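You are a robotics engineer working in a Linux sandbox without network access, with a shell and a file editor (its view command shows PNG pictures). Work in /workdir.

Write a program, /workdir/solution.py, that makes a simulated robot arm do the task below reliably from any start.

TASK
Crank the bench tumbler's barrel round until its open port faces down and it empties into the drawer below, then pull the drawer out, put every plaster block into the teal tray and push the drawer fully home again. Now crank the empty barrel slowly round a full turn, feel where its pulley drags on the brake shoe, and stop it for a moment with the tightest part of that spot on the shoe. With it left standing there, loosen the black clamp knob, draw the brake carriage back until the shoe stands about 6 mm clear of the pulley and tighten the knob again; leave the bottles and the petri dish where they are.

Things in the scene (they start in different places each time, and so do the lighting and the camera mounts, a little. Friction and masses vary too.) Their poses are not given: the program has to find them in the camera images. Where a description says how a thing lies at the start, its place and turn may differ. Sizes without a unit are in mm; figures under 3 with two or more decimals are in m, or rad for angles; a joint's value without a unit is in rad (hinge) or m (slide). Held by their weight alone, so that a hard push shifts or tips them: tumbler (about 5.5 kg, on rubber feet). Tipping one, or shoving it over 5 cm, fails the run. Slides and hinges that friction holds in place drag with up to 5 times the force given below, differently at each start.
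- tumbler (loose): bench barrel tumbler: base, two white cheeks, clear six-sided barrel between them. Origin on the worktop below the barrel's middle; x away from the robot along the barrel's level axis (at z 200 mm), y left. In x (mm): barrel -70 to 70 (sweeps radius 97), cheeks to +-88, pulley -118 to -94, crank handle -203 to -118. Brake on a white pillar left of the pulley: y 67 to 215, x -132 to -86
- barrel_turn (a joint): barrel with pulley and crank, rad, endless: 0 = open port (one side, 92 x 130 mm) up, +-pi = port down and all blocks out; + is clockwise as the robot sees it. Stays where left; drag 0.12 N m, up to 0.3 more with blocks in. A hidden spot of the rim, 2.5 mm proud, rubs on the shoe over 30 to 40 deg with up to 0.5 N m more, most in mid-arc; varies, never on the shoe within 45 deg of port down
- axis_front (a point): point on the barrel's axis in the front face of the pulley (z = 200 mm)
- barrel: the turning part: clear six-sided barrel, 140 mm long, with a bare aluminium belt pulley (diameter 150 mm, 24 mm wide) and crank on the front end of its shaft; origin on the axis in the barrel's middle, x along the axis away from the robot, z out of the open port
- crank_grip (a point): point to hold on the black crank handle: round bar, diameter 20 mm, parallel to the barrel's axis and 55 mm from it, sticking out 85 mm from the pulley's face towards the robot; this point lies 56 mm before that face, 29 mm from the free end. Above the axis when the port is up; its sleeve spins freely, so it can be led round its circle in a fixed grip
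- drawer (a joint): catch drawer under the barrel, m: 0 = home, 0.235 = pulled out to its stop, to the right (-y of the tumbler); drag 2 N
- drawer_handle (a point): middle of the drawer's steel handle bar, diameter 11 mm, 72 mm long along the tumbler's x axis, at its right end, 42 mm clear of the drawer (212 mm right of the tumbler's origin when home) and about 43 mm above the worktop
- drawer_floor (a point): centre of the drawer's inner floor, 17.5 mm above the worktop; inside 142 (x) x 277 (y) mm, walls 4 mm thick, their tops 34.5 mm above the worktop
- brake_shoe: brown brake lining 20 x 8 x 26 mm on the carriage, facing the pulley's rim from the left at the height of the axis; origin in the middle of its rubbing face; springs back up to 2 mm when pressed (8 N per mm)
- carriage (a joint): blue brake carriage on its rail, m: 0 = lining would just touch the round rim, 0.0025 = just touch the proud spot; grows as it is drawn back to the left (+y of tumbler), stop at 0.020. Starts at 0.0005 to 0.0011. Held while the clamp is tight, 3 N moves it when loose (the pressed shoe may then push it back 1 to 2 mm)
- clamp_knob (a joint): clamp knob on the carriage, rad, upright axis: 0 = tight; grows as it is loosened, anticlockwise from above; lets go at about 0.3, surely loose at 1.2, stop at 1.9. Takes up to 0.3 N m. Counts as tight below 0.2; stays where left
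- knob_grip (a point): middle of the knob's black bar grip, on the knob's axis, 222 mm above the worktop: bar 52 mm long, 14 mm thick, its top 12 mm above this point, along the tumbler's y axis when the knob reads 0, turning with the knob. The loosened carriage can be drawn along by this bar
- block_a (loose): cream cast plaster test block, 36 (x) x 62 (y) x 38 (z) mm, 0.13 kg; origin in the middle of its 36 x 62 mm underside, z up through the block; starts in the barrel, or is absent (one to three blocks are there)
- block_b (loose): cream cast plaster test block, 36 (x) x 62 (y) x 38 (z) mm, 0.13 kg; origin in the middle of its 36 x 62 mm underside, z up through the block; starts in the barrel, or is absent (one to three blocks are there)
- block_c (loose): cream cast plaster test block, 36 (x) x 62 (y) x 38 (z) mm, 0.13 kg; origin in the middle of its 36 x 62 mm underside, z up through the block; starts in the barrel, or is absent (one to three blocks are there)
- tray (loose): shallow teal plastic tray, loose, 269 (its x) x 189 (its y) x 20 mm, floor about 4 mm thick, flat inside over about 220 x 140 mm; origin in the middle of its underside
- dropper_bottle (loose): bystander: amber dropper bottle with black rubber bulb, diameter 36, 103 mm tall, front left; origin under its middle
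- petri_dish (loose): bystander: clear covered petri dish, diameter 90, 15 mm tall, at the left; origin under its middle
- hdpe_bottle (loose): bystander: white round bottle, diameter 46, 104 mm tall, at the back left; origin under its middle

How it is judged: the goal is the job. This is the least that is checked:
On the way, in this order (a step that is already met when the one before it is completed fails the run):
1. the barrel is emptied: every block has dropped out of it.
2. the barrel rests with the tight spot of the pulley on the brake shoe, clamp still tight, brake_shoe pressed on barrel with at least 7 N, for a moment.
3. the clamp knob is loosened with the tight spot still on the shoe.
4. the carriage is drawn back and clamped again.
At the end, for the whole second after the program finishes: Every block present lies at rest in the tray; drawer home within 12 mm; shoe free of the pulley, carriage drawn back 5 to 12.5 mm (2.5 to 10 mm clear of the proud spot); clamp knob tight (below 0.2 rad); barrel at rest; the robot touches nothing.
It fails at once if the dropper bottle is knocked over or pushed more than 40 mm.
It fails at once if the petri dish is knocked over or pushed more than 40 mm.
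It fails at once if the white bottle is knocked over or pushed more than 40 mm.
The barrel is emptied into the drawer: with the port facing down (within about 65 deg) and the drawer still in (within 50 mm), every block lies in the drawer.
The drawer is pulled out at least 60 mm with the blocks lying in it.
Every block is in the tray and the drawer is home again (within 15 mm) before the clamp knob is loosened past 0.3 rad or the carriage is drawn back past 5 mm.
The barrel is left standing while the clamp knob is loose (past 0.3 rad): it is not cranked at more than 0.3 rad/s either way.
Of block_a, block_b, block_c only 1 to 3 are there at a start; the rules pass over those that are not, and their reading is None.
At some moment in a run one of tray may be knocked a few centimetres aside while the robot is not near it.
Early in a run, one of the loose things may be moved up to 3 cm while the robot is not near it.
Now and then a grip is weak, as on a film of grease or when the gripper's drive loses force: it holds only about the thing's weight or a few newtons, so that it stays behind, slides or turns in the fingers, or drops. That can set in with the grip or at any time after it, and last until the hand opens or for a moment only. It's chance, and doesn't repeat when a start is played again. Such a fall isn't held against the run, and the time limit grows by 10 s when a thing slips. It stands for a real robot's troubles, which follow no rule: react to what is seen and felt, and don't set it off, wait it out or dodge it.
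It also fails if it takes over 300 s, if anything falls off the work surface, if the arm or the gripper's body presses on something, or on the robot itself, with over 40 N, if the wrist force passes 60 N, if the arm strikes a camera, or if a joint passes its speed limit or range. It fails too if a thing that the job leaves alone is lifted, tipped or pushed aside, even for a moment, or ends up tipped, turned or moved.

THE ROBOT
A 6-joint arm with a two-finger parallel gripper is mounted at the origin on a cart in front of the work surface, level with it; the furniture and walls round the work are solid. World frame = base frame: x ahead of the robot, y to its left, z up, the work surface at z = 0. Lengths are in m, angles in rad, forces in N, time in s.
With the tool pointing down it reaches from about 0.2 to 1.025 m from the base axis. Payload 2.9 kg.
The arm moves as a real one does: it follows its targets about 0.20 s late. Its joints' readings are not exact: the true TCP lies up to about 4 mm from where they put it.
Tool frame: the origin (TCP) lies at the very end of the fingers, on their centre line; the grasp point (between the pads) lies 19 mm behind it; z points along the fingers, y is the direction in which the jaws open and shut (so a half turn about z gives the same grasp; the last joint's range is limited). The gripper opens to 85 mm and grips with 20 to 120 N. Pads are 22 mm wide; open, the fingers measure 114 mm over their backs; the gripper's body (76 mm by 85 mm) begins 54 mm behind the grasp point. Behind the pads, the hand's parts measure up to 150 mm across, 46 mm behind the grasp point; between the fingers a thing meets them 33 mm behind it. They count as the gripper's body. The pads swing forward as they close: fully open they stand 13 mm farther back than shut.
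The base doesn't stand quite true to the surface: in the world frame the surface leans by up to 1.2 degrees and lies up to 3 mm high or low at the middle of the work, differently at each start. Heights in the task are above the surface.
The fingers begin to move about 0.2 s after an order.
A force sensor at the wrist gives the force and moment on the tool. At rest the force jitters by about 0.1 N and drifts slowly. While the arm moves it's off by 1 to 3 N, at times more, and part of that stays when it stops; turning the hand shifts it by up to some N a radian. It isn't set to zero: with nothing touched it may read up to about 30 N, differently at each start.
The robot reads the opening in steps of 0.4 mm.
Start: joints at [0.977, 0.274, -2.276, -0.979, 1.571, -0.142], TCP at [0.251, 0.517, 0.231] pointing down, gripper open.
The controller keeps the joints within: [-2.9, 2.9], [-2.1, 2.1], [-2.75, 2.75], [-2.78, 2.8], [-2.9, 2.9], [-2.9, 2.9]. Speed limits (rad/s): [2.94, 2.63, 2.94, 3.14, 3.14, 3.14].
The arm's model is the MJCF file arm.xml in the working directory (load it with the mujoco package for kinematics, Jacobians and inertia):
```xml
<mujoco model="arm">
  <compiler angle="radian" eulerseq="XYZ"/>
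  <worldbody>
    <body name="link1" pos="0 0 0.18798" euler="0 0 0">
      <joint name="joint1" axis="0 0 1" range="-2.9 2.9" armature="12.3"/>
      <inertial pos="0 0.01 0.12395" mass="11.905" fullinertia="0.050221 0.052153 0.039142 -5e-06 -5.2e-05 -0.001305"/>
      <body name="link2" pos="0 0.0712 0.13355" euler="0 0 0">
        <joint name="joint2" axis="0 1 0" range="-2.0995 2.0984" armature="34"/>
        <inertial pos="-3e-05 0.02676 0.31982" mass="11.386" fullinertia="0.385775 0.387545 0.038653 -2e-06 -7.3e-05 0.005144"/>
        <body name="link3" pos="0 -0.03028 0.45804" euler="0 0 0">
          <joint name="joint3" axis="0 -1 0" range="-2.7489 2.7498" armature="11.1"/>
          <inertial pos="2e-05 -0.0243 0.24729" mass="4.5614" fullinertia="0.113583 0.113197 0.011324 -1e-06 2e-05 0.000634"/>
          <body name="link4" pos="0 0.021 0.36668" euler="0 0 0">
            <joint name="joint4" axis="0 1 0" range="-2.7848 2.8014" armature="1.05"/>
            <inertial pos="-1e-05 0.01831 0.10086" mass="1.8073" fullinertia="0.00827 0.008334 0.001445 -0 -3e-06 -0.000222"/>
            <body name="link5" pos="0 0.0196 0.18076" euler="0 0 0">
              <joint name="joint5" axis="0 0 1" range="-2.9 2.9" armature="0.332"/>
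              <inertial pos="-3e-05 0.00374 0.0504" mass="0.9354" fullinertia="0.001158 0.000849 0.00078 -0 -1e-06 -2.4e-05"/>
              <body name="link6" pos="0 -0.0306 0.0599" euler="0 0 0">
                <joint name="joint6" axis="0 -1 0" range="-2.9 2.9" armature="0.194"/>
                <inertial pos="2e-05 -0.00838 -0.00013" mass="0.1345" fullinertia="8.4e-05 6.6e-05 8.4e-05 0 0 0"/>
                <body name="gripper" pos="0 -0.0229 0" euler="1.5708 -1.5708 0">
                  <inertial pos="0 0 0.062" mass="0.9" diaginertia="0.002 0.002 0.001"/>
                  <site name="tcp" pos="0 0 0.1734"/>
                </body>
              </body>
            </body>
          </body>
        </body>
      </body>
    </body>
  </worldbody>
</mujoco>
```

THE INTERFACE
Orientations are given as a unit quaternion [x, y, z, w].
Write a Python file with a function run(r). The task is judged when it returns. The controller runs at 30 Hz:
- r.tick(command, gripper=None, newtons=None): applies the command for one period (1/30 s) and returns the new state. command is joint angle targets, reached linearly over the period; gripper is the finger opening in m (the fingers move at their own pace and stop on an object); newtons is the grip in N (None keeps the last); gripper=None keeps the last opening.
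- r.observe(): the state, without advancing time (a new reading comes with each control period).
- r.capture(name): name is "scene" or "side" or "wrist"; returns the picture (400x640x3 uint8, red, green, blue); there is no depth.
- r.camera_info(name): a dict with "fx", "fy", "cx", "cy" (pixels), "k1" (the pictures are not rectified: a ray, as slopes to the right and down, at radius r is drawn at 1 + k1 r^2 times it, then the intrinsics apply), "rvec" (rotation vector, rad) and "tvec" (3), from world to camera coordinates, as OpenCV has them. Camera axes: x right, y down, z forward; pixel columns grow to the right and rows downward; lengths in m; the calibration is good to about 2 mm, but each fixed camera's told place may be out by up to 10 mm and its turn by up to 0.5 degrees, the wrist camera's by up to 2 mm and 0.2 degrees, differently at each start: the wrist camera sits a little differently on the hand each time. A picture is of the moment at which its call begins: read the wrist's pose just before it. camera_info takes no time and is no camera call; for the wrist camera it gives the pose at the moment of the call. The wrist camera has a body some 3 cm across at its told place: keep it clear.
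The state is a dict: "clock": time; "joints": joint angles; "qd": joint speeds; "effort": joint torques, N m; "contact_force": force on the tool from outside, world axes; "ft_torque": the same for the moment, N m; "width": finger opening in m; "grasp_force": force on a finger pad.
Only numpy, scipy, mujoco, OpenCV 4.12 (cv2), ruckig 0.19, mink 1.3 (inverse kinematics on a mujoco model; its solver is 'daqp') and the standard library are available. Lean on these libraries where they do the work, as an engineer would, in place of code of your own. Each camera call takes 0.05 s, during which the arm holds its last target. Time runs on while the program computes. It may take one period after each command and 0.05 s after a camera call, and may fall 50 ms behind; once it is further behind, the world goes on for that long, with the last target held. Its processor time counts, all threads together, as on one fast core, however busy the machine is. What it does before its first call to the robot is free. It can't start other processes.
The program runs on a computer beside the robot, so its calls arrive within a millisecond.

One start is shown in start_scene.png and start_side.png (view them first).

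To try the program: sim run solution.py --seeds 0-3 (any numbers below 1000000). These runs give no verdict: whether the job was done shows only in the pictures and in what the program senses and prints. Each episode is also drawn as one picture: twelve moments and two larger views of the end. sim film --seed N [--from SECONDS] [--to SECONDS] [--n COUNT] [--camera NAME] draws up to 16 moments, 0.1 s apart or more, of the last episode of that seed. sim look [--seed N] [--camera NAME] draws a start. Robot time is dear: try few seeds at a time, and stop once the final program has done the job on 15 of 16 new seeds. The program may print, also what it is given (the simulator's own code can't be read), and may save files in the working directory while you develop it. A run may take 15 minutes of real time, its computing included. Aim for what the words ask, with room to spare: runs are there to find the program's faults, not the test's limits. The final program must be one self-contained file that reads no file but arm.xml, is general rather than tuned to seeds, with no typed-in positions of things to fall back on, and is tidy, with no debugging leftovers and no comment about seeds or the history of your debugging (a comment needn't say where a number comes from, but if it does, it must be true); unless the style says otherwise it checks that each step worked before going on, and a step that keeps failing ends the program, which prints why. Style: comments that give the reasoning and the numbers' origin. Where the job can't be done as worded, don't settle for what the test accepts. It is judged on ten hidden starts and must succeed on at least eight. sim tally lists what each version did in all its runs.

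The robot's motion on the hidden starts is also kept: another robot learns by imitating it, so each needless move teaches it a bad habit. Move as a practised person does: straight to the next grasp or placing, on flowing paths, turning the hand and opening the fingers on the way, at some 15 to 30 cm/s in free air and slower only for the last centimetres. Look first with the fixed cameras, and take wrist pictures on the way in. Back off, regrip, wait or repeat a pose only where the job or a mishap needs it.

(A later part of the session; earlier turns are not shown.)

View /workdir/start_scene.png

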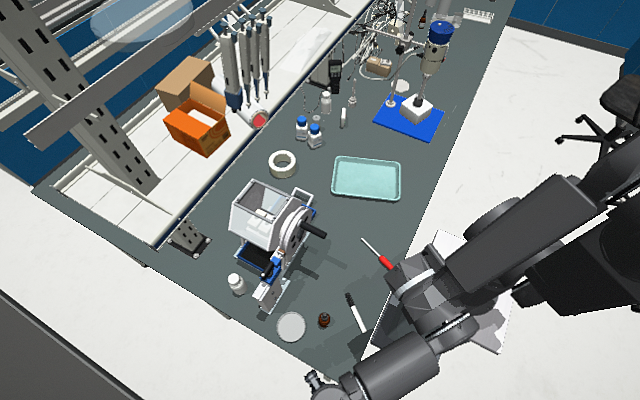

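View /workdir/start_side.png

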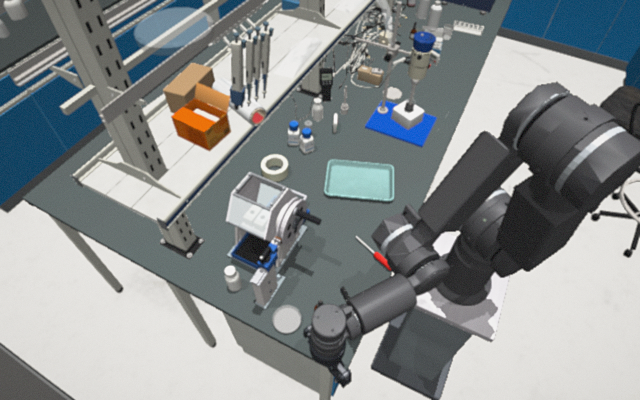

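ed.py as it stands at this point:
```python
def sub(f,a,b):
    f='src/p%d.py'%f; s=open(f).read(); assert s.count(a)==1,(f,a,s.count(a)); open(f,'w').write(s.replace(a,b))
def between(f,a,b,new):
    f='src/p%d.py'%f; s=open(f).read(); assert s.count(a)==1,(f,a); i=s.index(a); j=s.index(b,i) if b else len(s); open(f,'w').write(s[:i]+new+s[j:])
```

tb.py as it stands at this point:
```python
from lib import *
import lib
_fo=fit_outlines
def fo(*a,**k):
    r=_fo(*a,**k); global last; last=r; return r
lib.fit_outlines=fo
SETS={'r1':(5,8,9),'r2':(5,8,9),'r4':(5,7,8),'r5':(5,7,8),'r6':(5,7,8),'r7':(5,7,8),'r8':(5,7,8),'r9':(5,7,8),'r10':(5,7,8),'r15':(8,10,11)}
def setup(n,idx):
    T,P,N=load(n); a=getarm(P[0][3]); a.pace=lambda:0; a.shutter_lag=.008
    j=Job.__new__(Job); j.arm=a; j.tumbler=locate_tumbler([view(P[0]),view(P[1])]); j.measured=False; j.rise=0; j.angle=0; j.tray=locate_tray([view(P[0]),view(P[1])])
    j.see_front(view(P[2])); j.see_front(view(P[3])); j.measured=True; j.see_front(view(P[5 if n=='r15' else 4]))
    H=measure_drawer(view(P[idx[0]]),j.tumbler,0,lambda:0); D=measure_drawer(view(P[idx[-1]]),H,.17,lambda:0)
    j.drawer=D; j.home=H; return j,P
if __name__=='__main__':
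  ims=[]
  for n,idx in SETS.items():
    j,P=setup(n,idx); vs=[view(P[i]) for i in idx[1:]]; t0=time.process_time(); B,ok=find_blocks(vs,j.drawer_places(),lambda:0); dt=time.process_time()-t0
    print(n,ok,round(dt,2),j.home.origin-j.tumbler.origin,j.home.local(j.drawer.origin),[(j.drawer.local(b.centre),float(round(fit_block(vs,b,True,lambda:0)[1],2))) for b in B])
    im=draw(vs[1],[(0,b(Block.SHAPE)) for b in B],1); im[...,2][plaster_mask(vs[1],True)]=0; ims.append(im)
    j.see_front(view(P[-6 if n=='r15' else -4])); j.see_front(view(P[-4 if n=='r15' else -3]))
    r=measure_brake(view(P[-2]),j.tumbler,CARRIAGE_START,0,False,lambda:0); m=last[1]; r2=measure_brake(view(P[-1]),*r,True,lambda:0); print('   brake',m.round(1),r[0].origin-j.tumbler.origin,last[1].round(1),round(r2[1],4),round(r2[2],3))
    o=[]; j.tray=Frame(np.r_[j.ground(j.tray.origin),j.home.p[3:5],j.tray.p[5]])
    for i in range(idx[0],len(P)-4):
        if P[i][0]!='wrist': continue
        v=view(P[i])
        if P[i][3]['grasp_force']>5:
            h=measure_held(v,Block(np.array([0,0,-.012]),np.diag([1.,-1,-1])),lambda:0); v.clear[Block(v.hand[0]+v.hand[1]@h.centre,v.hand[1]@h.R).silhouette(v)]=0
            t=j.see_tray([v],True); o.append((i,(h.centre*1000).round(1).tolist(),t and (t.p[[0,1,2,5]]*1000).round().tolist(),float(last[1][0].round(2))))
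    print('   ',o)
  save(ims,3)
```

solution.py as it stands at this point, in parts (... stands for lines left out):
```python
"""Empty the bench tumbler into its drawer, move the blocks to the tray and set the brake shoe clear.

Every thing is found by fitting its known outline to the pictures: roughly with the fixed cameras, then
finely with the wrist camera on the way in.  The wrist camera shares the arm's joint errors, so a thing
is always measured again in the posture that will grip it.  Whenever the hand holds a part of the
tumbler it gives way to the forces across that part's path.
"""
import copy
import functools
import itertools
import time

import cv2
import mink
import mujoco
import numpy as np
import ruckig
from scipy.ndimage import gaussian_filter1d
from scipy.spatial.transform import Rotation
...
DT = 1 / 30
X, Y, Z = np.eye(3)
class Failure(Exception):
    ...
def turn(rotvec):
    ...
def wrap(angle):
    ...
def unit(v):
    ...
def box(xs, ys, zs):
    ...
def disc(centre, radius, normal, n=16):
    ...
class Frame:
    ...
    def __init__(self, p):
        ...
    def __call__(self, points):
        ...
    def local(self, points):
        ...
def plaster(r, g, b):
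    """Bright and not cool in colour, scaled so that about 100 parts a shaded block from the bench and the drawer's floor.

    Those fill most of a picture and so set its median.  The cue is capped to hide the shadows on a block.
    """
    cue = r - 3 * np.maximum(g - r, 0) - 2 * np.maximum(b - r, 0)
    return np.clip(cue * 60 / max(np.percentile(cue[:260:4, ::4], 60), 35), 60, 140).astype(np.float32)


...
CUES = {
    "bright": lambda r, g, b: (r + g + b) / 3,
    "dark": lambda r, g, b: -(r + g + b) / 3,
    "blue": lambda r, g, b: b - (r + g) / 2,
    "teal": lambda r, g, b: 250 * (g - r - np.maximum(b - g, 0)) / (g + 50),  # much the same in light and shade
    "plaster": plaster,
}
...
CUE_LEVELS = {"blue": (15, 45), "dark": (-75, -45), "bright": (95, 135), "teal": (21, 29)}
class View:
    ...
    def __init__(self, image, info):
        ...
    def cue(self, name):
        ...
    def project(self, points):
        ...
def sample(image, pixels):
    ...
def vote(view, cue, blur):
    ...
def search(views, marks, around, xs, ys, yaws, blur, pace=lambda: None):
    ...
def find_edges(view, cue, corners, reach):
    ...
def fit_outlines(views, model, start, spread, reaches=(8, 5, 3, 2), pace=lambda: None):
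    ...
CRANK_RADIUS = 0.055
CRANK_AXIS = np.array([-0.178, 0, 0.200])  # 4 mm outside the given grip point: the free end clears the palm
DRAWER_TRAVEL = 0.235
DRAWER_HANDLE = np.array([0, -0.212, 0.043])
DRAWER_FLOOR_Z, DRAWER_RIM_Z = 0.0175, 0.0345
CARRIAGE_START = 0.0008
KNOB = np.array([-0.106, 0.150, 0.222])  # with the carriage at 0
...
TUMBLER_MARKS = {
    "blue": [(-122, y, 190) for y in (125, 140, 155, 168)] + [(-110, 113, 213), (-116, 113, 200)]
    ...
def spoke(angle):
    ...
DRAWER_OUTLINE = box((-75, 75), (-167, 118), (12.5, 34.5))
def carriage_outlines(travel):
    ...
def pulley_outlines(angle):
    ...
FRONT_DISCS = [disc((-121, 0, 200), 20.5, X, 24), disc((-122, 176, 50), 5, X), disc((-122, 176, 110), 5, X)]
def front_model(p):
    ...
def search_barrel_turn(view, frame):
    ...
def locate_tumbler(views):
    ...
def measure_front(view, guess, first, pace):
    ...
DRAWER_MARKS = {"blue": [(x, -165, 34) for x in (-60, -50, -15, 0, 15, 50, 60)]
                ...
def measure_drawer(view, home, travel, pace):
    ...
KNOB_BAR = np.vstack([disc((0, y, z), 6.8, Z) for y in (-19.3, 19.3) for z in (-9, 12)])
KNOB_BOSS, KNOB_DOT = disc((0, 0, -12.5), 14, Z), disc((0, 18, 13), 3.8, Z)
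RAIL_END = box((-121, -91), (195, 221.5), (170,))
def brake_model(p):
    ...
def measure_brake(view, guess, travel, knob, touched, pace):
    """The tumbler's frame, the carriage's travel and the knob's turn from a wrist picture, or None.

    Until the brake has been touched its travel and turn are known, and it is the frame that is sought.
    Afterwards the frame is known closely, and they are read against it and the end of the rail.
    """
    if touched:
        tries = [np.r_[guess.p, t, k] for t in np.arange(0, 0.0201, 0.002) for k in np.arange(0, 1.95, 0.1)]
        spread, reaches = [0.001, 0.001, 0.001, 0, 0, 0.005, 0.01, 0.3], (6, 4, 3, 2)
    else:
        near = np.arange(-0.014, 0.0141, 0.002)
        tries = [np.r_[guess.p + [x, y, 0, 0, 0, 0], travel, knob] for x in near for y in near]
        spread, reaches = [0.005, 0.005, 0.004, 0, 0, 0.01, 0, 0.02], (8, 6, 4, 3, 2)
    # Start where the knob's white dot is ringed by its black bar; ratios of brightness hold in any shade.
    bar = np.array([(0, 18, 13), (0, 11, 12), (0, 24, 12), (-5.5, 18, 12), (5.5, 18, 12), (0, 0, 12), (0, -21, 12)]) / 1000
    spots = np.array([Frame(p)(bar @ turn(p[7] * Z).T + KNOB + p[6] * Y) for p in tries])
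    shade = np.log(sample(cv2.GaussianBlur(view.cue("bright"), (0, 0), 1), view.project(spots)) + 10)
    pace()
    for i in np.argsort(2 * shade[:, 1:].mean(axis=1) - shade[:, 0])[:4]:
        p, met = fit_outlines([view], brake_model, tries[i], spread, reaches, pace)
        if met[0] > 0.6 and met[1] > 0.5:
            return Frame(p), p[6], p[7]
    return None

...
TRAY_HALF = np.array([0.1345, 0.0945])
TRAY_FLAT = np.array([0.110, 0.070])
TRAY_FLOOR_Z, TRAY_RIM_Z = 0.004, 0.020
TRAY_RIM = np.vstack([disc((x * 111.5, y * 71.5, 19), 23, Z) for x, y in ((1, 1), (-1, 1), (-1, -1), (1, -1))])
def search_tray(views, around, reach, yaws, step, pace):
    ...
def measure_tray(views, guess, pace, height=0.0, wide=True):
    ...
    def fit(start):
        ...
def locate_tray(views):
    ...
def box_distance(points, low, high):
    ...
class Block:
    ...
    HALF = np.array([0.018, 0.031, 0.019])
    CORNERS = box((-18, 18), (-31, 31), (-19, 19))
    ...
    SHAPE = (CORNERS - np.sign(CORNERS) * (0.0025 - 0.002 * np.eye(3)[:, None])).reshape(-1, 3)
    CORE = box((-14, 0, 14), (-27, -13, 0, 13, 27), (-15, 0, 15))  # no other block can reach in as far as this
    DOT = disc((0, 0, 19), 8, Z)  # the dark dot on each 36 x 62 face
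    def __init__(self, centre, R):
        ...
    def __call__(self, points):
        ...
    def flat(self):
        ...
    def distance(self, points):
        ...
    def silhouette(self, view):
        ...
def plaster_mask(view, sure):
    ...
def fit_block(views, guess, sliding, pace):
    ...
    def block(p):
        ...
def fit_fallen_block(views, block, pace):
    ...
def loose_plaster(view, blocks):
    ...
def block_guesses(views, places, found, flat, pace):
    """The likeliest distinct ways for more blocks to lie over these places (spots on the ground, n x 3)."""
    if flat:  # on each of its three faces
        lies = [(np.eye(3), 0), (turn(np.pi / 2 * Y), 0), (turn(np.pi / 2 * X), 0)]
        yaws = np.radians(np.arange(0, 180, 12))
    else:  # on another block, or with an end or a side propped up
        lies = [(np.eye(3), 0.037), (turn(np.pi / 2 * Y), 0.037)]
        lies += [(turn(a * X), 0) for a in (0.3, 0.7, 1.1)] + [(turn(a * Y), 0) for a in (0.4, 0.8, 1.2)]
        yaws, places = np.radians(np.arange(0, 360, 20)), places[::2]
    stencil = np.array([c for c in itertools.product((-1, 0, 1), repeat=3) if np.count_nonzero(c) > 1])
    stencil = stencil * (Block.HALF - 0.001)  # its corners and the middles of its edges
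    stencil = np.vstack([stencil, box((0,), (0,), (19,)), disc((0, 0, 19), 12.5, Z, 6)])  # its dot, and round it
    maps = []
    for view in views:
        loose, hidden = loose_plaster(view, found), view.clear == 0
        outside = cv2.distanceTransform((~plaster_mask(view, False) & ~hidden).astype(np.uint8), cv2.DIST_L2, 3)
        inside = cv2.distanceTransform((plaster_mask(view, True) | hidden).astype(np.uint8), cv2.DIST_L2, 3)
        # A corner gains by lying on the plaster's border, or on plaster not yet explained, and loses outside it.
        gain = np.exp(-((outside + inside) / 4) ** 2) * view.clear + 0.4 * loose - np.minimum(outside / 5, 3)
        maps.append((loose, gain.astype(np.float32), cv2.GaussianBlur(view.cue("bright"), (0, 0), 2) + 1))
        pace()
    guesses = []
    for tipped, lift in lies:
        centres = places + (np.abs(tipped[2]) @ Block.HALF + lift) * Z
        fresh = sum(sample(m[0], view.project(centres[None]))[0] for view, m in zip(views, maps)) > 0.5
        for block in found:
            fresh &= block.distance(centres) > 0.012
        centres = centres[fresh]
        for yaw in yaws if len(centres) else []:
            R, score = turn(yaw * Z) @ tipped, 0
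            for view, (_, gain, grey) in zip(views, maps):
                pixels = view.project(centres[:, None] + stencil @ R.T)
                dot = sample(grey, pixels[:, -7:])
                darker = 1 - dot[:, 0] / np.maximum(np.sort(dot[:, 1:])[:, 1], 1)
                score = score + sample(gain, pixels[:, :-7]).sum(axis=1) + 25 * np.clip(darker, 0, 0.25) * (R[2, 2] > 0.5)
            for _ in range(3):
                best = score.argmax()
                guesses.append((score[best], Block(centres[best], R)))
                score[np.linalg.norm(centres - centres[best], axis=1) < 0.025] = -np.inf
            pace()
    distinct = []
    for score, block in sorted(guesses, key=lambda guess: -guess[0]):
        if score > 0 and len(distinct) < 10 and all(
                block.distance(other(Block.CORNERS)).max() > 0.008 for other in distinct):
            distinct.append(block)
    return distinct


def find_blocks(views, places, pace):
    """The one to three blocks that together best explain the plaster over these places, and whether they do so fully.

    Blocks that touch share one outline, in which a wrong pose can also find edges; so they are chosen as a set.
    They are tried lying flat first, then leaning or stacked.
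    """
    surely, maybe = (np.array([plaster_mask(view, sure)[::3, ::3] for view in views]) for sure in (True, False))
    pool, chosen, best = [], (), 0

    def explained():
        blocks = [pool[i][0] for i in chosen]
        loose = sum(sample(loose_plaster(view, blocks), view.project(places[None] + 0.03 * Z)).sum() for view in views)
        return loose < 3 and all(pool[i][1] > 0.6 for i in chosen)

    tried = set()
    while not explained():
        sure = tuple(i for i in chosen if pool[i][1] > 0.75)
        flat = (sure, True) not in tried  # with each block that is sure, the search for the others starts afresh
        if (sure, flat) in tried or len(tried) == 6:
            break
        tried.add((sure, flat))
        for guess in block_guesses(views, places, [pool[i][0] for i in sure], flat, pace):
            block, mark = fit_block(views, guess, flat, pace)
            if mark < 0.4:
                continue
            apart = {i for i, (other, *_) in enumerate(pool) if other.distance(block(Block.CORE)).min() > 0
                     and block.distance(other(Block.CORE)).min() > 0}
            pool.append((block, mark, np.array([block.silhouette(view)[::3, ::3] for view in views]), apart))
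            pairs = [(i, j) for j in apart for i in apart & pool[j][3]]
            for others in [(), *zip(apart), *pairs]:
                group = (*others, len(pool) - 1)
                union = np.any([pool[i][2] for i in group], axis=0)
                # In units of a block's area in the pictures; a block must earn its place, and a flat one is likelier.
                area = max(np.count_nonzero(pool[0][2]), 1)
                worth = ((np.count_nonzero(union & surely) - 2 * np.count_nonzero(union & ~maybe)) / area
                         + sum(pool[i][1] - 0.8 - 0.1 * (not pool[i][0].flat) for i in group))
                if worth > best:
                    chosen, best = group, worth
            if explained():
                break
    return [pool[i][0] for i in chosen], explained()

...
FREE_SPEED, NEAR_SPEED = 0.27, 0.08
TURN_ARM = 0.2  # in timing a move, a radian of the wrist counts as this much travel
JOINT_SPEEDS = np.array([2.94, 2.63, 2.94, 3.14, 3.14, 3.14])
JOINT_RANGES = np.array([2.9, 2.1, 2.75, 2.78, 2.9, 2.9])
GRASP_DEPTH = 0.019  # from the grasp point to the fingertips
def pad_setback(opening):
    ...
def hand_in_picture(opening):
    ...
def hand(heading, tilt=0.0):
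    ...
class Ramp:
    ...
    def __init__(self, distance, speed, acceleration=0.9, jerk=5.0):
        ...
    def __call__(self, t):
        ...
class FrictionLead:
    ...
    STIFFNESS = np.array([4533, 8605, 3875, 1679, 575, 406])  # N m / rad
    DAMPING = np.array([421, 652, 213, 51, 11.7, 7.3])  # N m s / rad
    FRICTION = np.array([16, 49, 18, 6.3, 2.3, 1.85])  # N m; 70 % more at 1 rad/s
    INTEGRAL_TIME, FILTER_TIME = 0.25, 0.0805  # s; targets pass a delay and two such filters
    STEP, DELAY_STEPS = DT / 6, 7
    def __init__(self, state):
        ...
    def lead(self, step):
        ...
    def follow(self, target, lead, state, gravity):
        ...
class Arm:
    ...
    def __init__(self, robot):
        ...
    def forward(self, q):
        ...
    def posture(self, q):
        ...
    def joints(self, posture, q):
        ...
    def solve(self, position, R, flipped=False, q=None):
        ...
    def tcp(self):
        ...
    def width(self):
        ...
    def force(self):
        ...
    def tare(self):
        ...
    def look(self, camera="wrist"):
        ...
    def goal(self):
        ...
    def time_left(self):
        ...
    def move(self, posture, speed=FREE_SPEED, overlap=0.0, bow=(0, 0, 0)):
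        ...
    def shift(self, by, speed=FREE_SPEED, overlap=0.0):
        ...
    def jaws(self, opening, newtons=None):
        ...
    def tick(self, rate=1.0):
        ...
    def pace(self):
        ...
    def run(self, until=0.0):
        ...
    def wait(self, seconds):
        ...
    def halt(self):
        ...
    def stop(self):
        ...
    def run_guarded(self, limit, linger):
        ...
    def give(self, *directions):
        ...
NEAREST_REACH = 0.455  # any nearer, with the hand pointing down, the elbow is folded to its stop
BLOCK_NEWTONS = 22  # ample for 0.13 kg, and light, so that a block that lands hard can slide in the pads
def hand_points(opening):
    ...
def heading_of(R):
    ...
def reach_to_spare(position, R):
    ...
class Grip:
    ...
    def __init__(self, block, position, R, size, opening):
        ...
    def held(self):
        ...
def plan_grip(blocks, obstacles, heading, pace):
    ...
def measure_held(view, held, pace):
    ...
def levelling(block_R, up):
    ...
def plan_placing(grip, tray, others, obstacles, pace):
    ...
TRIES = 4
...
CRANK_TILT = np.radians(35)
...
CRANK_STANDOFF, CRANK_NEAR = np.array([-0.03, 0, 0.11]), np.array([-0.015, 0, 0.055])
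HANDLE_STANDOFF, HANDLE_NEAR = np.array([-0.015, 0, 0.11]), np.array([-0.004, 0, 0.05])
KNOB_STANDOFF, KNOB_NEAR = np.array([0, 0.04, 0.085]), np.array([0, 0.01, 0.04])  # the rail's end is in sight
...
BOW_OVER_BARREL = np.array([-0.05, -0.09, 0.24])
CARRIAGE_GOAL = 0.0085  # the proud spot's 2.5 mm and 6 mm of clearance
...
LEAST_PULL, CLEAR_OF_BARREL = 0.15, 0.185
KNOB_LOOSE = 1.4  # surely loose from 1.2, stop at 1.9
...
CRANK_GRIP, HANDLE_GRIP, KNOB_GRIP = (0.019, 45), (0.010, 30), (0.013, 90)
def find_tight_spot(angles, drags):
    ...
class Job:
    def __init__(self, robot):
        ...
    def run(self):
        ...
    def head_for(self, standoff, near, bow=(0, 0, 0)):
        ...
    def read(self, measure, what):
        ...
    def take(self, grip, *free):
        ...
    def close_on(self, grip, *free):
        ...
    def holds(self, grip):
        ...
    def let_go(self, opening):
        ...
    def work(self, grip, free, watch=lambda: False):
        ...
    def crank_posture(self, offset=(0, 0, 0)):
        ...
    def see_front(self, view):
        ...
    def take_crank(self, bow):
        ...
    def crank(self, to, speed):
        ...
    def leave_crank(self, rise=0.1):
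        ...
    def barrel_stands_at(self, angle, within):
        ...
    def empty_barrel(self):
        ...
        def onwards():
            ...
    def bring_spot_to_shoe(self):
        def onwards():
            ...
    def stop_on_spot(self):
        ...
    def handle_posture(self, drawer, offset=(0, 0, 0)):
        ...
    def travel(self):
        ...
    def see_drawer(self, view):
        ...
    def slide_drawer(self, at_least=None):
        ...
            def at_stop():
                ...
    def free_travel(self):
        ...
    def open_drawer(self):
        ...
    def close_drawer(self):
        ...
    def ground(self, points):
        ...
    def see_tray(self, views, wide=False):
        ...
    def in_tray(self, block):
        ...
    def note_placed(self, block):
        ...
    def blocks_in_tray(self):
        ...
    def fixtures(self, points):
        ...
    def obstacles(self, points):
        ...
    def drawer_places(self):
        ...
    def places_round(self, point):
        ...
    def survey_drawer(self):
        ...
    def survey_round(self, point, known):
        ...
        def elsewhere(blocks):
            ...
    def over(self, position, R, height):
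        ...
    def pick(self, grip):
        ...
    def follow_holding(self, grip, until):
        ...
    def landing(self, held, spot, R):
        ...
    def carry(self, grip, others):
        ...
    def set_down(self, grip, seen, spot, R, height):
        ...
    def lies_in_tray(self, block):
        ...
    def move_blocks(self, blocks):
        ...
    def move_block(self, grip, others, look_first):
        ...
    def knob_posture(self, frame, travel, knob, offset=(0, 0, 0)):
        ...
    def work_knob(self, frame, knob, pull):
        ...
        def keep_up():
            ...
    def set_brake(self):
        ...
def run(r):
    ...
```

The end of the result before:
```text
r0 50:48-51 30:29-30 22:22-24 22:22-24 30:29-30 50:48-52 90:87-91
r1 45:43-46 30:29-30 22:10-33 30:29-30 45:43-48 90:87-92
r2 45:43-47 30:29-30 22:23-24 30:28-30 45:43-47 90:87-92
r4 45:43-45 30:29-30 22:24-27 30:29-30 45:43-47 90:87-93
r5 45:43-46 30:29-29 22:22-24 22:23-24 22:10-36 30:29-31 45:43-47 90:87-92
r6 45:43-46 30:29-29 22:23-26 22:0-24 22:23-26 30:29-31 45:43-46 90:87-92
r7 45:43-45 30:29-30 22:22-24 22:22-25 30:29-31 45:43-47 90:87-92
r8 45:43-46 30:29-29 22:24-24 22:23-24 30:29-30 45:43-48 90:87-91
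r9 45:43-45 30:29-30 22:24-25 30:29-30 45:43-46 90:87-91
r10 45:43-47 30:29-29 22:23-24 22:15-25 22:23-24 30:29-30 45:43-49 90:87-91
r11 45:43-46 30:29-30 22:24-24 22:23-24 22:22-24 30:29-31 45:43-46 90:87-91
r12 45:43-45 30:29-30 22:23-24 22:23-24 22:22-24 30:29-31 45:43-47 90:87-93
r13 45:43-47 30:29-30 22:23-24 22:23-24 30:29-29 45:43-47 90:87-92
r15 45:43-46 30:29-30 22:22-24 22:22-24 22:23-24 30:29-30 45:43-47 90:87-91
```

```bash
cd /workdir && python3 - <<'E'
from ed import *
sub(3,'''                score = score + sample(gain, pixels[:, :-7]).sum(axis=1) + 25 * np.clip(darker, 0, 0.25) * (R[2, 2] > 0.5)
''','''                score += sample(gain, pixels[:, :-7]).sum(axis=1) + 25 * np.clip(darker, 0, 0.25) * (R[2, 2] > 0.5)
''')
between(3,'def find_blocks(',None,'''Candidate = collections.namedtuple("Candidate", "block mark shape")


def clash(a, b):
    return min(a.distance(b(Block.CORE)).min(), b.distance(a(Block.CORE)).min()) < 0


def find_blocks(views, places, pace):
    """The blocks, at most three, that best explain the plaster over these places, and whether they do so fully.

    Blocks that touch share one outline, in which a wrong pose can also find edges; so they are chosen as a set.
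    They are tried lying flat first, then leaning or stacked.
    """
    surely, maybe = (np.array([plaster_mask(view, sure)[::3, ::3] for view in views]) for sure in (True, False))

    def worth(group):
        """In units of a block's area in the pictures; a block must earn its place, and a flat one is likelier."""
        union = np.any([c.shape for c in group], axis=0)
        area = max(np.count_nonzero(pool[0].shape), 1)
        return ((np.count_nonzero(union & surely) - 2 * np.count_nonzero(union & ~maybe)) / area
                + sum(c.mark - 0.8 - 0.1 * (not c.block.flat) for c in group))

    def explained():
        loose = sum(sample(loose_plaster(view, [c.block for c in chosen]), view.project(places[None] + 0.03 * Z)).sum()
                    for view in views)
        return loose < 3 and all(c.mark > 0.6 for c in chosen)

    pool, chosen, best, tried = [], (), 0, set()
    while not explained() and len(tried) < 6:
        sure = tuple(c.block for c in chosen if c.mark > 0.75)
        flat = (sure, True) not in tried  # with each block that is sure, the search for the others starts afresh
        if (sure, flat) in tried:
            break
        tried.add((sure, flat))
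        for guess in block_guesses(views, places, sure, flat, pace):
            block, mark = fit_block(views, guess, flat, pace)
            if mark < 0.4:
                continue
            apart = [c for c in pool if not clash(c.block, block)]
            pairs = [(a, b) for a, b in itertools.combinations(apart, 2) if not clash(a.block, b.block)]
            pool.append(Candidate(block, mark, np.array([block.silhouette(view)[::3, ::3] for view in views])))
            group = max([(pool[-1], *others) for others in [(), *zip(apart), *pairs]], key=worth)
            if worth(group) > best:
                chosen, best = group, worth(group)
            if explained():
                break
    return [c.block for c in chosen], explained()

''')
sub(0,'import copy\n','import collections\nimport copy\n')
sub(1,'''"""Bright and not cool in colour, scaled so that about 100 parts a shaded block from the bench and the drawer's floor.

    Those fill most of a picture and so set its median.  The cue''','''"""Bright and not cool in colour, scaled so that the bench and the drawer's floor read about 60.

    Those fill most of a picture and so set the scale.  The cue''')
sub(2,'''(0, 0, 12), (0, -21, 12)]) / 1000
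    spots = np.array([Frame(p)(bar @''','''(0, 0, 12), (0, -21, 12)])
    spots = np.array([Frame(p)(bar / 1000 @''')
E
cat src/p*.py > solution.py; awk 'length>120{print FILENAME": "FNR": "length}' src/p*.py; wc -l src/*; python3 - <<'E'
import re
s=open('/workdir/tb.py').read().replace("j.rise=0","j.sinking=None"); s=s[:s.index("    j.see_front(view(P[-6")]+"  save(ims,3)\n"
s=s.replace("'r15':(8,10,11)","'r11':(5,7,8),'r12':(5,7,8),'r13':(5,7,8),'r15':(5,7,8),'r17':(5,7,8),'r18':(5,7,8)").replace("P[5 if n=='r15' else 4]","P[4]"); open('/workdir/tb.py','w').write(s)
E
python3 tb.py | cut -c1-230;  python3 syn.py | sort -n | awk '{printf "%s; ", $0} NR%3==0{print ""}'; sed -n 1,330p solution.py
```

```text
   71 src/p0.py
  146 src/p1.py
  152 src/p2.py
  239 src/p3.py
  301 src/p4.py
  152 src/p5.py
  714 src/p6.py
 1775 total
r1 True 0.24 [0.0022 0.0028 0.0012] [ 0.0006 -0.1699 -0.0016] [(array([ 0.001 , -0.0468,  0.0365]), 1.46)]
r2 True 0.15 [ 0.0007 -0.0024  0.0013] [ 0.0018 -0.2298 -0.0014] [(array([ 0.0403, -0.063 ,  0.0365]), 1.44)]
r4 True 0.1 [0.0032 0.0002 0.0016] [ 0.0005 -0.1594 -0.0018] [(array([ 0.0397, -0.0836,  0.0365]), 1.47)]
r5 True 0.42 [ 0.0062 -0.0037  0.003 ] [ 0.0007 -0.1524 -0.0016] [(array([ 0.0419, -0.0471,  0.0365]), 1.45), (array([ 0.0008, -0.0447,  0.0365]), 1.3), (array([-0.0404, -0.0465,  0.0365]), 1.14)]
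r6 True 0.38 [ 0.0045 -0.0019  0.0023] [ 0.0008 -0.152  -0.0019] [(array([ 0.0432, -0.0425,  0.0365]), 1.27), (array([ 0.0018, -0.047 ,  0.0365]), 1.37)]
r7 True 0.29 [ 0.0032 -0.0005  0.0017] [ 0.0006 -0.1517 -0.0017] [(array([-0.0404, -0.0682,  0.0365]), 1.21), (array([ 0.0002, -0.0447,  0.0364]), 1.29)]
r8 True 0.13 [0.0035 0.0004 0.0019] [ 0.0007 -0.1512 -0.0013] [(array([ 0.0416, -0.0488,  0.0365]), 1.45), (array([-0.0404, -0.0491,  0.0365]), 1.42)]
r9 True 0.16 [ 0.0051 -0.0017  0.0021] [ 0.0016 -0.2297 -0.0012] [(array([ 0.0005, -0.0482,  0.0365]), 1.49)]
r10 True 0.3 [0.0016 0.0013 0.0009] [ 0.0006 -0.1498 -0.0014] [(array([ 0.0002, -0.048 ,  0.0365]), 1.08), (array([-0.0393, -0.0482,  0.0365]), 1.15), (array([ 0.0415, -0.048 ,  0.0365]), 1.36)]
r11 True 0.21 [-0.0005 -0.0074  0.0007] [ 0.0004 -0.1538 -0.0003] [(array([-0.0009, -0.0715,  0.0365]), 1.06), (array([-0.0407, -0.0448,  0.0365]), 1.16), (array([ 0.0415, -0.0511,  0.0365]), 1.14)]
r12 True 0.47 [ 0.0055 -0.0033  0.003 ] [ 0.0009 -0.2241 -0.0025] [(array([-0.042 , -0.0461,  0.0365]), 1.13), (array([ 0.0407, -0.0495,  0.0365]), 1.14), (array([ 0.0007, -0.0448,  0.0365]), 1.09)]
r13 True 0.36 [ 0.0055 -0.0036  0.0019] [ 0.0003 -0.153  -0.001 ] [(array([-0.0391, -0.0476,  0.0365]), 1.1), (array([ 0.0012, -0.047 ,  0.0365]), 1.15)]
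r15 True 0.49 [0.0028 0.0035 0.0038] [ 0.0001 -0.1495 -0.003 ] [(array([ 0.0009, -0.0476,  0.0365]), 0.9), (array([ 0.0426, -0.049 ,  0.0365]), 0.87), (array([-0.0389, -0.0484,  0.0365]), 1.08)]
r17 True 0.35 [ 0.0072 -0.0016  0.0029] [ 0.0004 -0.1518 -0.0012] [(array([-0.0392, -0.0729,  0.0365]), 1.45), (array([ 0.0392, -0.0709,  0.0365]), 1.41)]
r18 True 0.28 [ 0.002  -0.0014  0.0011] [ 0.001  -0.2244 -0.0011] [(array([ 0.0014, -0.0483,  0.0365]), 1.36), (array([ 0.0404, -0.0468,  0.0365]), 1.31)]
0 3 3 True [1, 5, 0] [1, 0, 1] 1.03 (9, 8, 3); 1 2 2 False [3, 1] [1, 1] 0.82 (9, 9, 0); 2 3 3 True [1, 3, 1] [1, 1, 1] 0.69 (8, 8, 0); 
3 3 3 False [3, 1, 3] [1, 1, 1] 0.99 (9, 10, 0); 4 3 3 True [1, 1, 1] [1, 1, 1] 0.43 (9, 10, 0); 5 3 3 False [1, 3, 3] [1, 1, 0] 3.05 (9, 10, 0); 
6 2 2 True [0, 3] [1, 1] 0.27 (9, 8, 0); 7 3 2 False [1, 1, 46] [1, 1, 1] 1.48 (9, -2, 0); 8 3 3 True [1, 1, 1] [1, 1, 1] 0.19 (9, 10, 0); 
9 2 1 False [1, 78] [1, 0] 0.45 (9, 9, 0); 10 3 3 True [1, 1, 1] [1, 1, 1] 0.53 (9, 10, 0); 11 2 2 True [2, 2] [1, 1] 0.55 (9, 8, 0); 
12 3 3 True [1, 1, 1] [1, 1, 1] 0.22 (8, 10, 0); 13 3 3 True [0, 3, 4] [1, 0, 0] 0.83 (9, 10, 1); 14 2 2 True [1, 3] [1, 1] 0.19 (9, 8, 0); 
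15 3 3 True [1, 1, 2] [1, 1, 1] 1.06 (9, 9, 3); 16 3 3 True [1, 1, 1] [1, 1, 1] 0.81 (9, 10, 0); 17 3 3 True [0, 1, 1] [1, 1, 1] 0.48 (9, 10, 0); 
18 3 3 True [1, 1, 1] [1, 1, 1] 0.79 (9, 10, 0); 19 3 3 False [2, 1, 1] [1, 1, 1] 0.91 (9, 7, 0); 20 3 3 True [1, 2, 1] [1, 0, 1] 1.53 (9, 10, 0); 
21 2 2 True [1, 1] [1, 1] 0.18 (9, 8, 0); 22 3 3 True [1, 3, 1] [1, 1, 1] 0.87 (8, 7, 0); 23 2 2 True [1, 1] [1, 1] 0.25 (9, 10, 0); 
24 2 2 True [1, 1] [1, 1] 0.41 (9, 9, 0); 25 3 3 True [1, 1, 1] [1, 1, 1] 0.39 (9, 10, 0); 26 3 3 False [11, 1, 2] [1, 1, 0] 2.0 (9, 9, 33); 
27 2 2 True [2, 2] [1, 1] 0.21 (9, 8, 0); 28 3 3 True [1, 5, 1] [1, 0, 1] 0.81 (9, 8, 4); 29 3 3 True [1, 1, 0] [1, 1, 1] 0.25 (7, 10, 0); 
"""Empty the bench tumbler into its drawer, move the blocks to the tray and set the brake shoe clear.

Every thing is found by fitting its known outline to the pictures: roughly with the fixed cameras, then
finely with the wrist camera on the way in.  The wrist camera shares the arm's joint errors, so a thing
is always measured again in the posture that will grip it.  Whenever the hand holds a part of the
tumbler it gives way to the forces across that part's path.
"""
import collections
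import copy
import functools
import itertools
import time

import cv2
import mink
import mujoco
import numpy as np
import ruckig
from scipy.ndimage import gaussian_filter1d
from scipy.spatial.transform import Rotation

cv2.setNumThreads(1)  # the time of all threads is charged, so more threads gain nothing

DT = 1 / 30
X, Y, Z = np.eye(3)


class Failure(Exception):
    """A step that cannot be made to work; the text says why."""


# ---------------------------------------------------------------------------------------------- geometry

def turn(rotvec):
    return cv2.Rodrigues(np.asarray(rotvec, float))[0]


def wrap(angle):
    return (angle + np.pi) % (2 * np.pi) - np.pi


def unit(v):
    return v / np.linalg.norm(v)


def box(xs, ys, zs):
    """Corners of a box whose extents are given in mm."""
    return np.array(list(itertools.product(xs, ys, zs))) / 1000


def disc(centre, radius, normal, n=16):
    """Corners of a polygon that stands for a circle, in mm, square to one of the axes."""
    a = np.arange(n)[:, None] * 2 * np.pi / n
    ring = np.cos(a) * np.roll(normal, 1) + np.sin(a) * np.roll(normal, 2)
    return (np.array(centre) + radius * ring) / 1000


class Frame:
    """A rigid placing, from the six numbers x, y, z, lean about x, lean about y, yaw."""

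    def __init__(self, p):
        self.p = np.array(p[:6], float)
        self.origin = self.p[:3]
        self.R = turn([p[3], p[4], 0]) @ turn(p[5] * Z)

    def __call__(self, points):
        return np.asarray(points) @ self.R.T + self.origin

    def local(self, points):
        return (np.asarray(points) - self.origin) @ self.R


# ------------------------------------------------------------------------------------------------ vision

def plaster(r, g, b):
    """Bright and not cool in colour, scaled so that the bench and the drawer's floor read about 60.

    Those fill most of a picture and so set the scale.  The cue is capped to hide the shadows on a block.
    """
    cue = r - 3 * np.maximum(g - r, 0) - 2 * np.maximum(b - r, 0)
    return np.clip(cue * 60 / max(np.percentile(cue[:260:4, ::4], 60), 35), 60, 140).astype(np.float32)


# Colour cues, each high on the parts it is named for.
CUES = {
    "bright": lambda r, g, b: (r + g + b) / 3,
    "dark": lambda r, g, b: -(r + g + b) / 3,
    "blue": lambda r, g, b: b - (r + g) / 2,
    "teal": lambda r, g, b: 250 * (g - r - np.maximum(b - g, 0)) / (g + 50),  # much the same in light and shade
    "plaster": plaster,
}
# The levels at which a cue says "surely not" and "surely".
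CUE_LEVELS = {"blue": (15, 45), "dark": (-75, -45), "bright": (95, 135), "teal": (21, 29)}


class View:
    """A picture with its camera's calibration."""

    def __init__(self, image, info):
        self.image = image
        self.R, self.t = turn(info["rvec"]), np.asarray(info["tvec"], float)
        self.focal = np.array([info["fx"], info["fy"]])
        self.centre = np.array([info["cx"], info["cy"]])
        self.k1 = info["k1"]
        self.clear = np.ones(image.shape[:2], np.float32)  # 0 where the hand hides the scene
        self.hand = self.velocity = None  # for a wrist picture: the TCP's position and orientation, its velocity
        self.cues, self.masks = {}, {}

    def cue(self, name):
        if name not in self.cues:
            self.cues[name] = CUES[name](*cv2.split(self.image.astype(np.float32)))
        return self.cues[name]

    def project(self, points):
        c = points @ self.R.T + self.t
        s = np.clip(c[..., :2] / np.maximum(c[..., 2:], 1e-3), -2, 2)
        return s * (1 + self.k1 * (s * s).sum(-1, keepdims=True)) * self.focal + self.centre


def sample(image, pixels):
    """An image's values at an n x m x 2 array of pixels; 0 outside it."""
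    return cv2.remap(image, pixels.astype(np.float32), None, cv2.INTER_LINEAR)


def vote(view, cue, blur):
    """Per pixel, 0.5 where the cue surely holds and -0.5 where it surely does not; what is hidden abstains."""
    no, yes = CUE_LEVELS[cue]
    return (cv2.GaussianBlur(np.clip((view.cue(cue) - no) / (yes - no), 0, 1), (0, 0), blur) - 0.5) * view.clear


def search(views, marks, around, xs, ys, yaws, blur, pace=lambda: None):
    """The frame, among these shifts and turns of `around`, that puts the most marks on their colours.

    marks maps cues to spots in the frame, in mm.  Returns the frame and the share of the marks that agree.
    """
    shifts = np.array(list(itertools.product(xs, ys, [0])))
    frames = [Frame(np.r_[around.p[:5], around.p[5] + yaw]) for yaw in yaws]
    score = np.zeros((len(frames), len(shifts)))
    for view, (cue, spots) in itertools.product(views, marks.items()):
        votes = vote(view, cue, blur)
        for i, frame in enumerate(frames):
            score[i] += sample(votes, view.project(frame(np.array(spots) / 1000) + shifts[:, None])).mean(axis=1)
            pace()
    i, j = np.unravel_index(score.argmax(), score.shape)
    return Frame(frames[i].p + np.r_[shifts[j], 0, 0, 0]), 0.5 + score.max() / (len(views) * len(marks))


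def find_edges(view, cue, corners, reach):
    """Walk round the convex outline of projected corners and look across it for the cue's outward drop.

    Returns for each station in sight its two corners, its place between them, the outward normal, how
    far out the edge lies, and how wide it is (0 if there is none).
    """
    a = cv2.convexHull(corners.astype(np.float32), returnPoints=False)[:, 0]
    b = np.roll(a, -1)
    side = corners[b] - corners[a]
    length = np.linalg.norm(side, axis=1) + 1e-9
    ends = np.cumsum(length)
    along = np.linspace(0, ends[-1], int(np.clip(ends[-1] / 4, 12, 150)), endpoint=False) + 0.5
    k = np.minimum(np.searchsorted(ends, along), len(a) - 1)
    share = 1 - (ends[k] - along) / length[k]
    normal = side[k, ::-1] * [1, -1] / length[k, None]
    station = corners[a[k]] + share[:, None] * side[k]
    steps = np.arange(-reach - 5, reach + 6)
    line = station[:, None] + steps[:, None] * normal[:, None]
    drop = -gaussian_filter1d(sample(view.cue(cue), line), 0.8, order=1)
    # Of two like edges the nearer is the likelier.
    best = np.argmax(drop * (np.abs(steps) <= reach) / (1 + (steps / reach) ** 2), axis=1)[:, None]
    # A picture taken on the move smears an edge over up to 10 pixels, so the middle of the whole slope is taken.
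    rise = drop - np.take_along_axis(drop, best, 1) / 2
    stretch = np.cumsum(rise <= 0, axis=1)
    slope = (rise > 0) & (stretch == np.take_along_axis(stretch, best, 1))
    offset = (rise * slope) @ steps / np.maximum((rise * slope).sum(axis=1), 1e-6)
    found = ((drop * slope).sum(axis=1) > 10) & (np.abs(offset) < reach + 1)  # 10 grey levels: well above the noise
    keep = sample(view.clear, line[:, 3:-3]).min(axis=1) > 0.99
    return tuple(v[keep] for v in (a[k], b[k], share, normal, offset, found * slope.sum(axis=1)))


def fit_outlines(views, model, start, spread, reaches=(8, 5, 3, 2), pace=lambda: None):
    """Adjust a model's parameters until its outlines lie on the pictures' edges.

    model(parameters) lists convex parts as (cue, corners in the world).  spread says how far each
    parameter may be from its start (0 holds it); reaches are the search lengths of the rounds, in pixels.
    Returns the parameters and, for each part, the share of its outline in sight that met an edge.
    """
    start, spread = np.array(start, float), np.array(spread, float)
    free = np.flatnonzero(spread)
    x = start.copy()
    for reach in reaches:
        parts = model(x)
        nudged = [x + 1e-4 * (np.arange(len(x)) == i) for i in free]
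        corners = np.array([np.vstack([c for _, c in p]) for p in [parts, *map(model, nudged)]])
        first = np.cumsum([0] + [len(c) for _, c in parts])
        rows, misses = [], []
        met, tried = np.zeros((2, len(parts)))
        for view in views:
            pixels = view.project(corners)
            slope = (pixels[1:] - pixels[0]) / 1e-4 * spread[free, None, None]
            for i, (cue, _) in enumerate(parts):
                a, b, share, normal, offset, width = find_edges(view, cue, pixels[0, first[i]:first[i + 1]], reach)
                found = width > 0
                moved = slope[:, first[i] + a] * (1 - share[:, None]) + slope[:, first[i] + b] * share[:, None]
                rows.append((moved * normal).sum(-1).T[found])
                misses.append(offset[found])
                met[i] += np.sum(found & (np.abs(offset) < 1 + 0.3 * width))
                tried[i] += len(found)
            pace()
        # One Gauss-Newton step, reweighted so that the edges of other things drop out.
        J, miss = np.vstack(rows), np.concatenate(misses)
        drift = (x - start)[free] / spread[free]
        step = np.zeros(len(free))
        for scale in (reach, reach / 2, reach / 3, reach / 4):
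            weighted = J.T / (1 + ((miss - J @ step) / scale) ** 2) ** 2
            step = np.linalg.solve(weighted @ J + np.eye(len(free)), weighted @ miss - drift)
        x[free] += step * spread[free]
    return x, met / np.maximum(tried, 1)


# ----------------------------------------------------------------------------------------------- tumbler
# Sizes are in the tumbler's frame.  Those the task does not give were measured in wrist pictures.

CRANK_RADIUS = 0.055
CRANK_AXIS = np.array([-0.178, 0, 0.200])  # 4 mm outside the given grip point: the free end clears the palm
DRAWER_TRAVEL = 0.235
DRAWER_HANDLE = np.array([0, -0.212, 0.043])
DRAWER_FLOOR_Z, DRAWER_RIM_Z = 0.0175, 0.0345
CARRIAGE_START = 0.0008
KNOB = np.array([-0.106, 0.150, 0.222])  # with the carriage at 0

# Spots of sure colour (mm), enough to tell the tumbler from the clutter in a picture.
TUMBLER_MARKS = {
    "blue": [(-122, y, 190) for y in (125, 140, 155, 168)] + [(-110, 113, 213), (-116, 113, 200)]
    + [(x, 116, 32) for x in (-30, 0, 30, 60)] + [(-75, y, 26) for y in (-150, -110, 105)],
    "dark": [(-106, y, 228) for y in (132, 145, 158)] + [(x, 0, 255) for x in (-140, -165, -190)]
    + [(0, 95, 18), (40, 95, 18), (0, -130, 18)],
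    "bright": [(-106, 190, 176), (-106, 208, 176), (-122, 155, 80), (-122, 200, 80), (-122, 176, 140),
               (-118, 62, 215), (-118, -62, 215), (-88, 0, 50)] + [(x, 73, 242) for x in (-45, 0, 45)],
}


def spoke(angle):
    """Direction from the barrel's axis to the crank handle."""
    return np.array([0, -np.sin(angle), np.cos(angle)])


DRAWER_OUTLINE = box((-75, 75), (-167, 118), (12.5, 34.5))


def carriage_outlines(travel):
    return [box((-123, -89), (117, 171), (166, 195)) + travel * Y,
            box((-117, -95), (103, 123), (184, 213.5)) + travel * Y]


def pulley_outlines(angle):
    """The five dark holes in the pulley's face, and last the crank handle, which stands on the sixth place."""
    axis = np.array([0, 0, 200])
    holes = [disc(axis - 118 * X + 42 * spoke(angle + k * np.pi / 3), 11, X) for k in range(1, 6)]
    ends = [disc(axis + x * X + 55 * spoke(angle), 9.5, X) for x in (-202, -122)]
    return holes + [np.vstack(ends)]


FRONT_DISCS = [disc((-121, 0, 200), 20.5, X, 24), disc((-122, 176, 50), 5, X), disc((-122, 176, 110), 5, X)]


def front_model(p):
    """The tumbler from the crank's side; p is its frame, then the barrel's turn and the drawer's travel."""
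    frame = Frame(p)
    return ([("dark", frame(c)) for c in pulley_outlines(p[6]) + FRONT_DISCS]
            + [("blue", frame(c)) for c in carriage_outlines(CARRIAGE_START) + [DRAWER_OUTLINE - p[7] * Y]])


def search_barrel_turn(view, frame):
    """The barrel's turn, in -pi to pi, that puts the pulley's holes and the handle on the darkest pixels."""
    angles = np.radians(np.arange(-180, 180, 4))
    spots = [[x * X + 0.2 * Z + CRANK_RADIUS * spoke(a) for x in np.linspace(-0.125, -0.195, 5)]
             + [-0.118 * X + 0.2 * Z + 0.042 * spoke(a + k * np.pi / 3) for k in range(1, 6)] for a in angles]
    grey = np.where(view.clear > 0, view.cue("bright"), np.float32(90))
    darkness = sample(np.maximum(120 - cv2.GaussianBlur(grey, (0, 0), 3), 0), view.project(frame(spots)))
    return angles[darkness.sum(axis=1).argmax()]


def locate_tumbler(views):
    """Search the bench within the arm's reach in the fixed cameras' pictures; good to about 15 mm."""
    rough, _ = search(views, TUMBLER_MARKS, Frame(np.zeros(6)), np.arange(0.35, 0.9, 0.014),
                      np.arange(-0.4, 0.4, 0.014), np.radians(np.arange(-24, 25, 8)), 3)
    near = np.arange(-0.02, 0.021, 0.004)
    frame, share = search(views, TUMBLER_MARKS, rough, near, near, np.radians(np.arange(-8, 9, 2)), 1.2)
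    if share < 0.4:
        raise Failure("the fixed cameras do not show the tumbler")
    return frame


def measure_front(view, guess, first, pace):
    """The tumbler's frame, the barrel's turn and the drawer's travel from a wrist picture of the pulley, or None.

    At first the drawer is home and helps to find the lean; later the lean is known and the drawer may stand out.
    """
    near = np.arange(-0.048, 0.049, 0.004)  # it may have been moved 30 mm since the fixed cameras saw it
    lean, drawer = (0.015, 0) if first else (0.0003, 0.003)
    for seek in (True,) if first else (False, True):
        if seek:
            guess, _ = search([view], TUMBLER_MARKS, guess, near, near, [-0.06, 0, 0.06] if first else [0], 4, pace)
        p, met = fit_outlines([view], front_model, np.r_[guess.p, search_barrel_turn(view, guess), 0],
                              [0.01, 0.01, 0.005, lean, lean, 0.06, 0.15, drawer], (14, 10, 6, 4, 3, 2), pace)
        if np.sum(met[:5] > 0.7) >= 3 and met[5] > 0.45:
            return Frame(p), p[6], p[7]
    return None


# Spots on the top of the drawer's right wall, then of its side walls (mm).
DRAWER_MARKS = {"blue": [(x, -165, 34) for x in (-60, -50, -15, 0, 15, 50, 60)]
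                + [(x, y, 34) for x in (-73, 73) for y in (-150, -120)]}


def measure_drawer(view, home, travel, pace):
    """The drawer's frame (the tumbler's, shifted by the travel) from a wrist picture, or None.

    It is sought at the expected travel first, then all along its slide and 30 mm to either side.  Its lean
    is the tumbler's, which the picture of the drawer's end alone shows less well.
    """
    for wide in (False, True):
        start = Frame(np.r_[home(-travel * Y), home.p[3:]])
        if wide:
            along = travel - np.arange(-0.03, DRAWER_TRAVEL + 0.004, 0.003)
            start, _ = search([view], DRAWER_MARKS, start, np.arange(-0.045, 0.046, 0.003), along, [0], 2, pace)
        p, met = fit_outlines([view], lambda p: [("blue", Frame(p)(DRAWER_OUTLINE))], start.p,
                              [0.005, 0.01, 0.003, 0, 0, 0.01], (14, 9, 5, 3, 2), pace)
        end = Frame(p)(np.array(DRAWER_MARKS["blue"][:7]) / 1000)
        if met[0] > 0.5 and np.median(sample(view.cue("blue"), view.project(end[None]))) > 20:
            return Frame(p)
```

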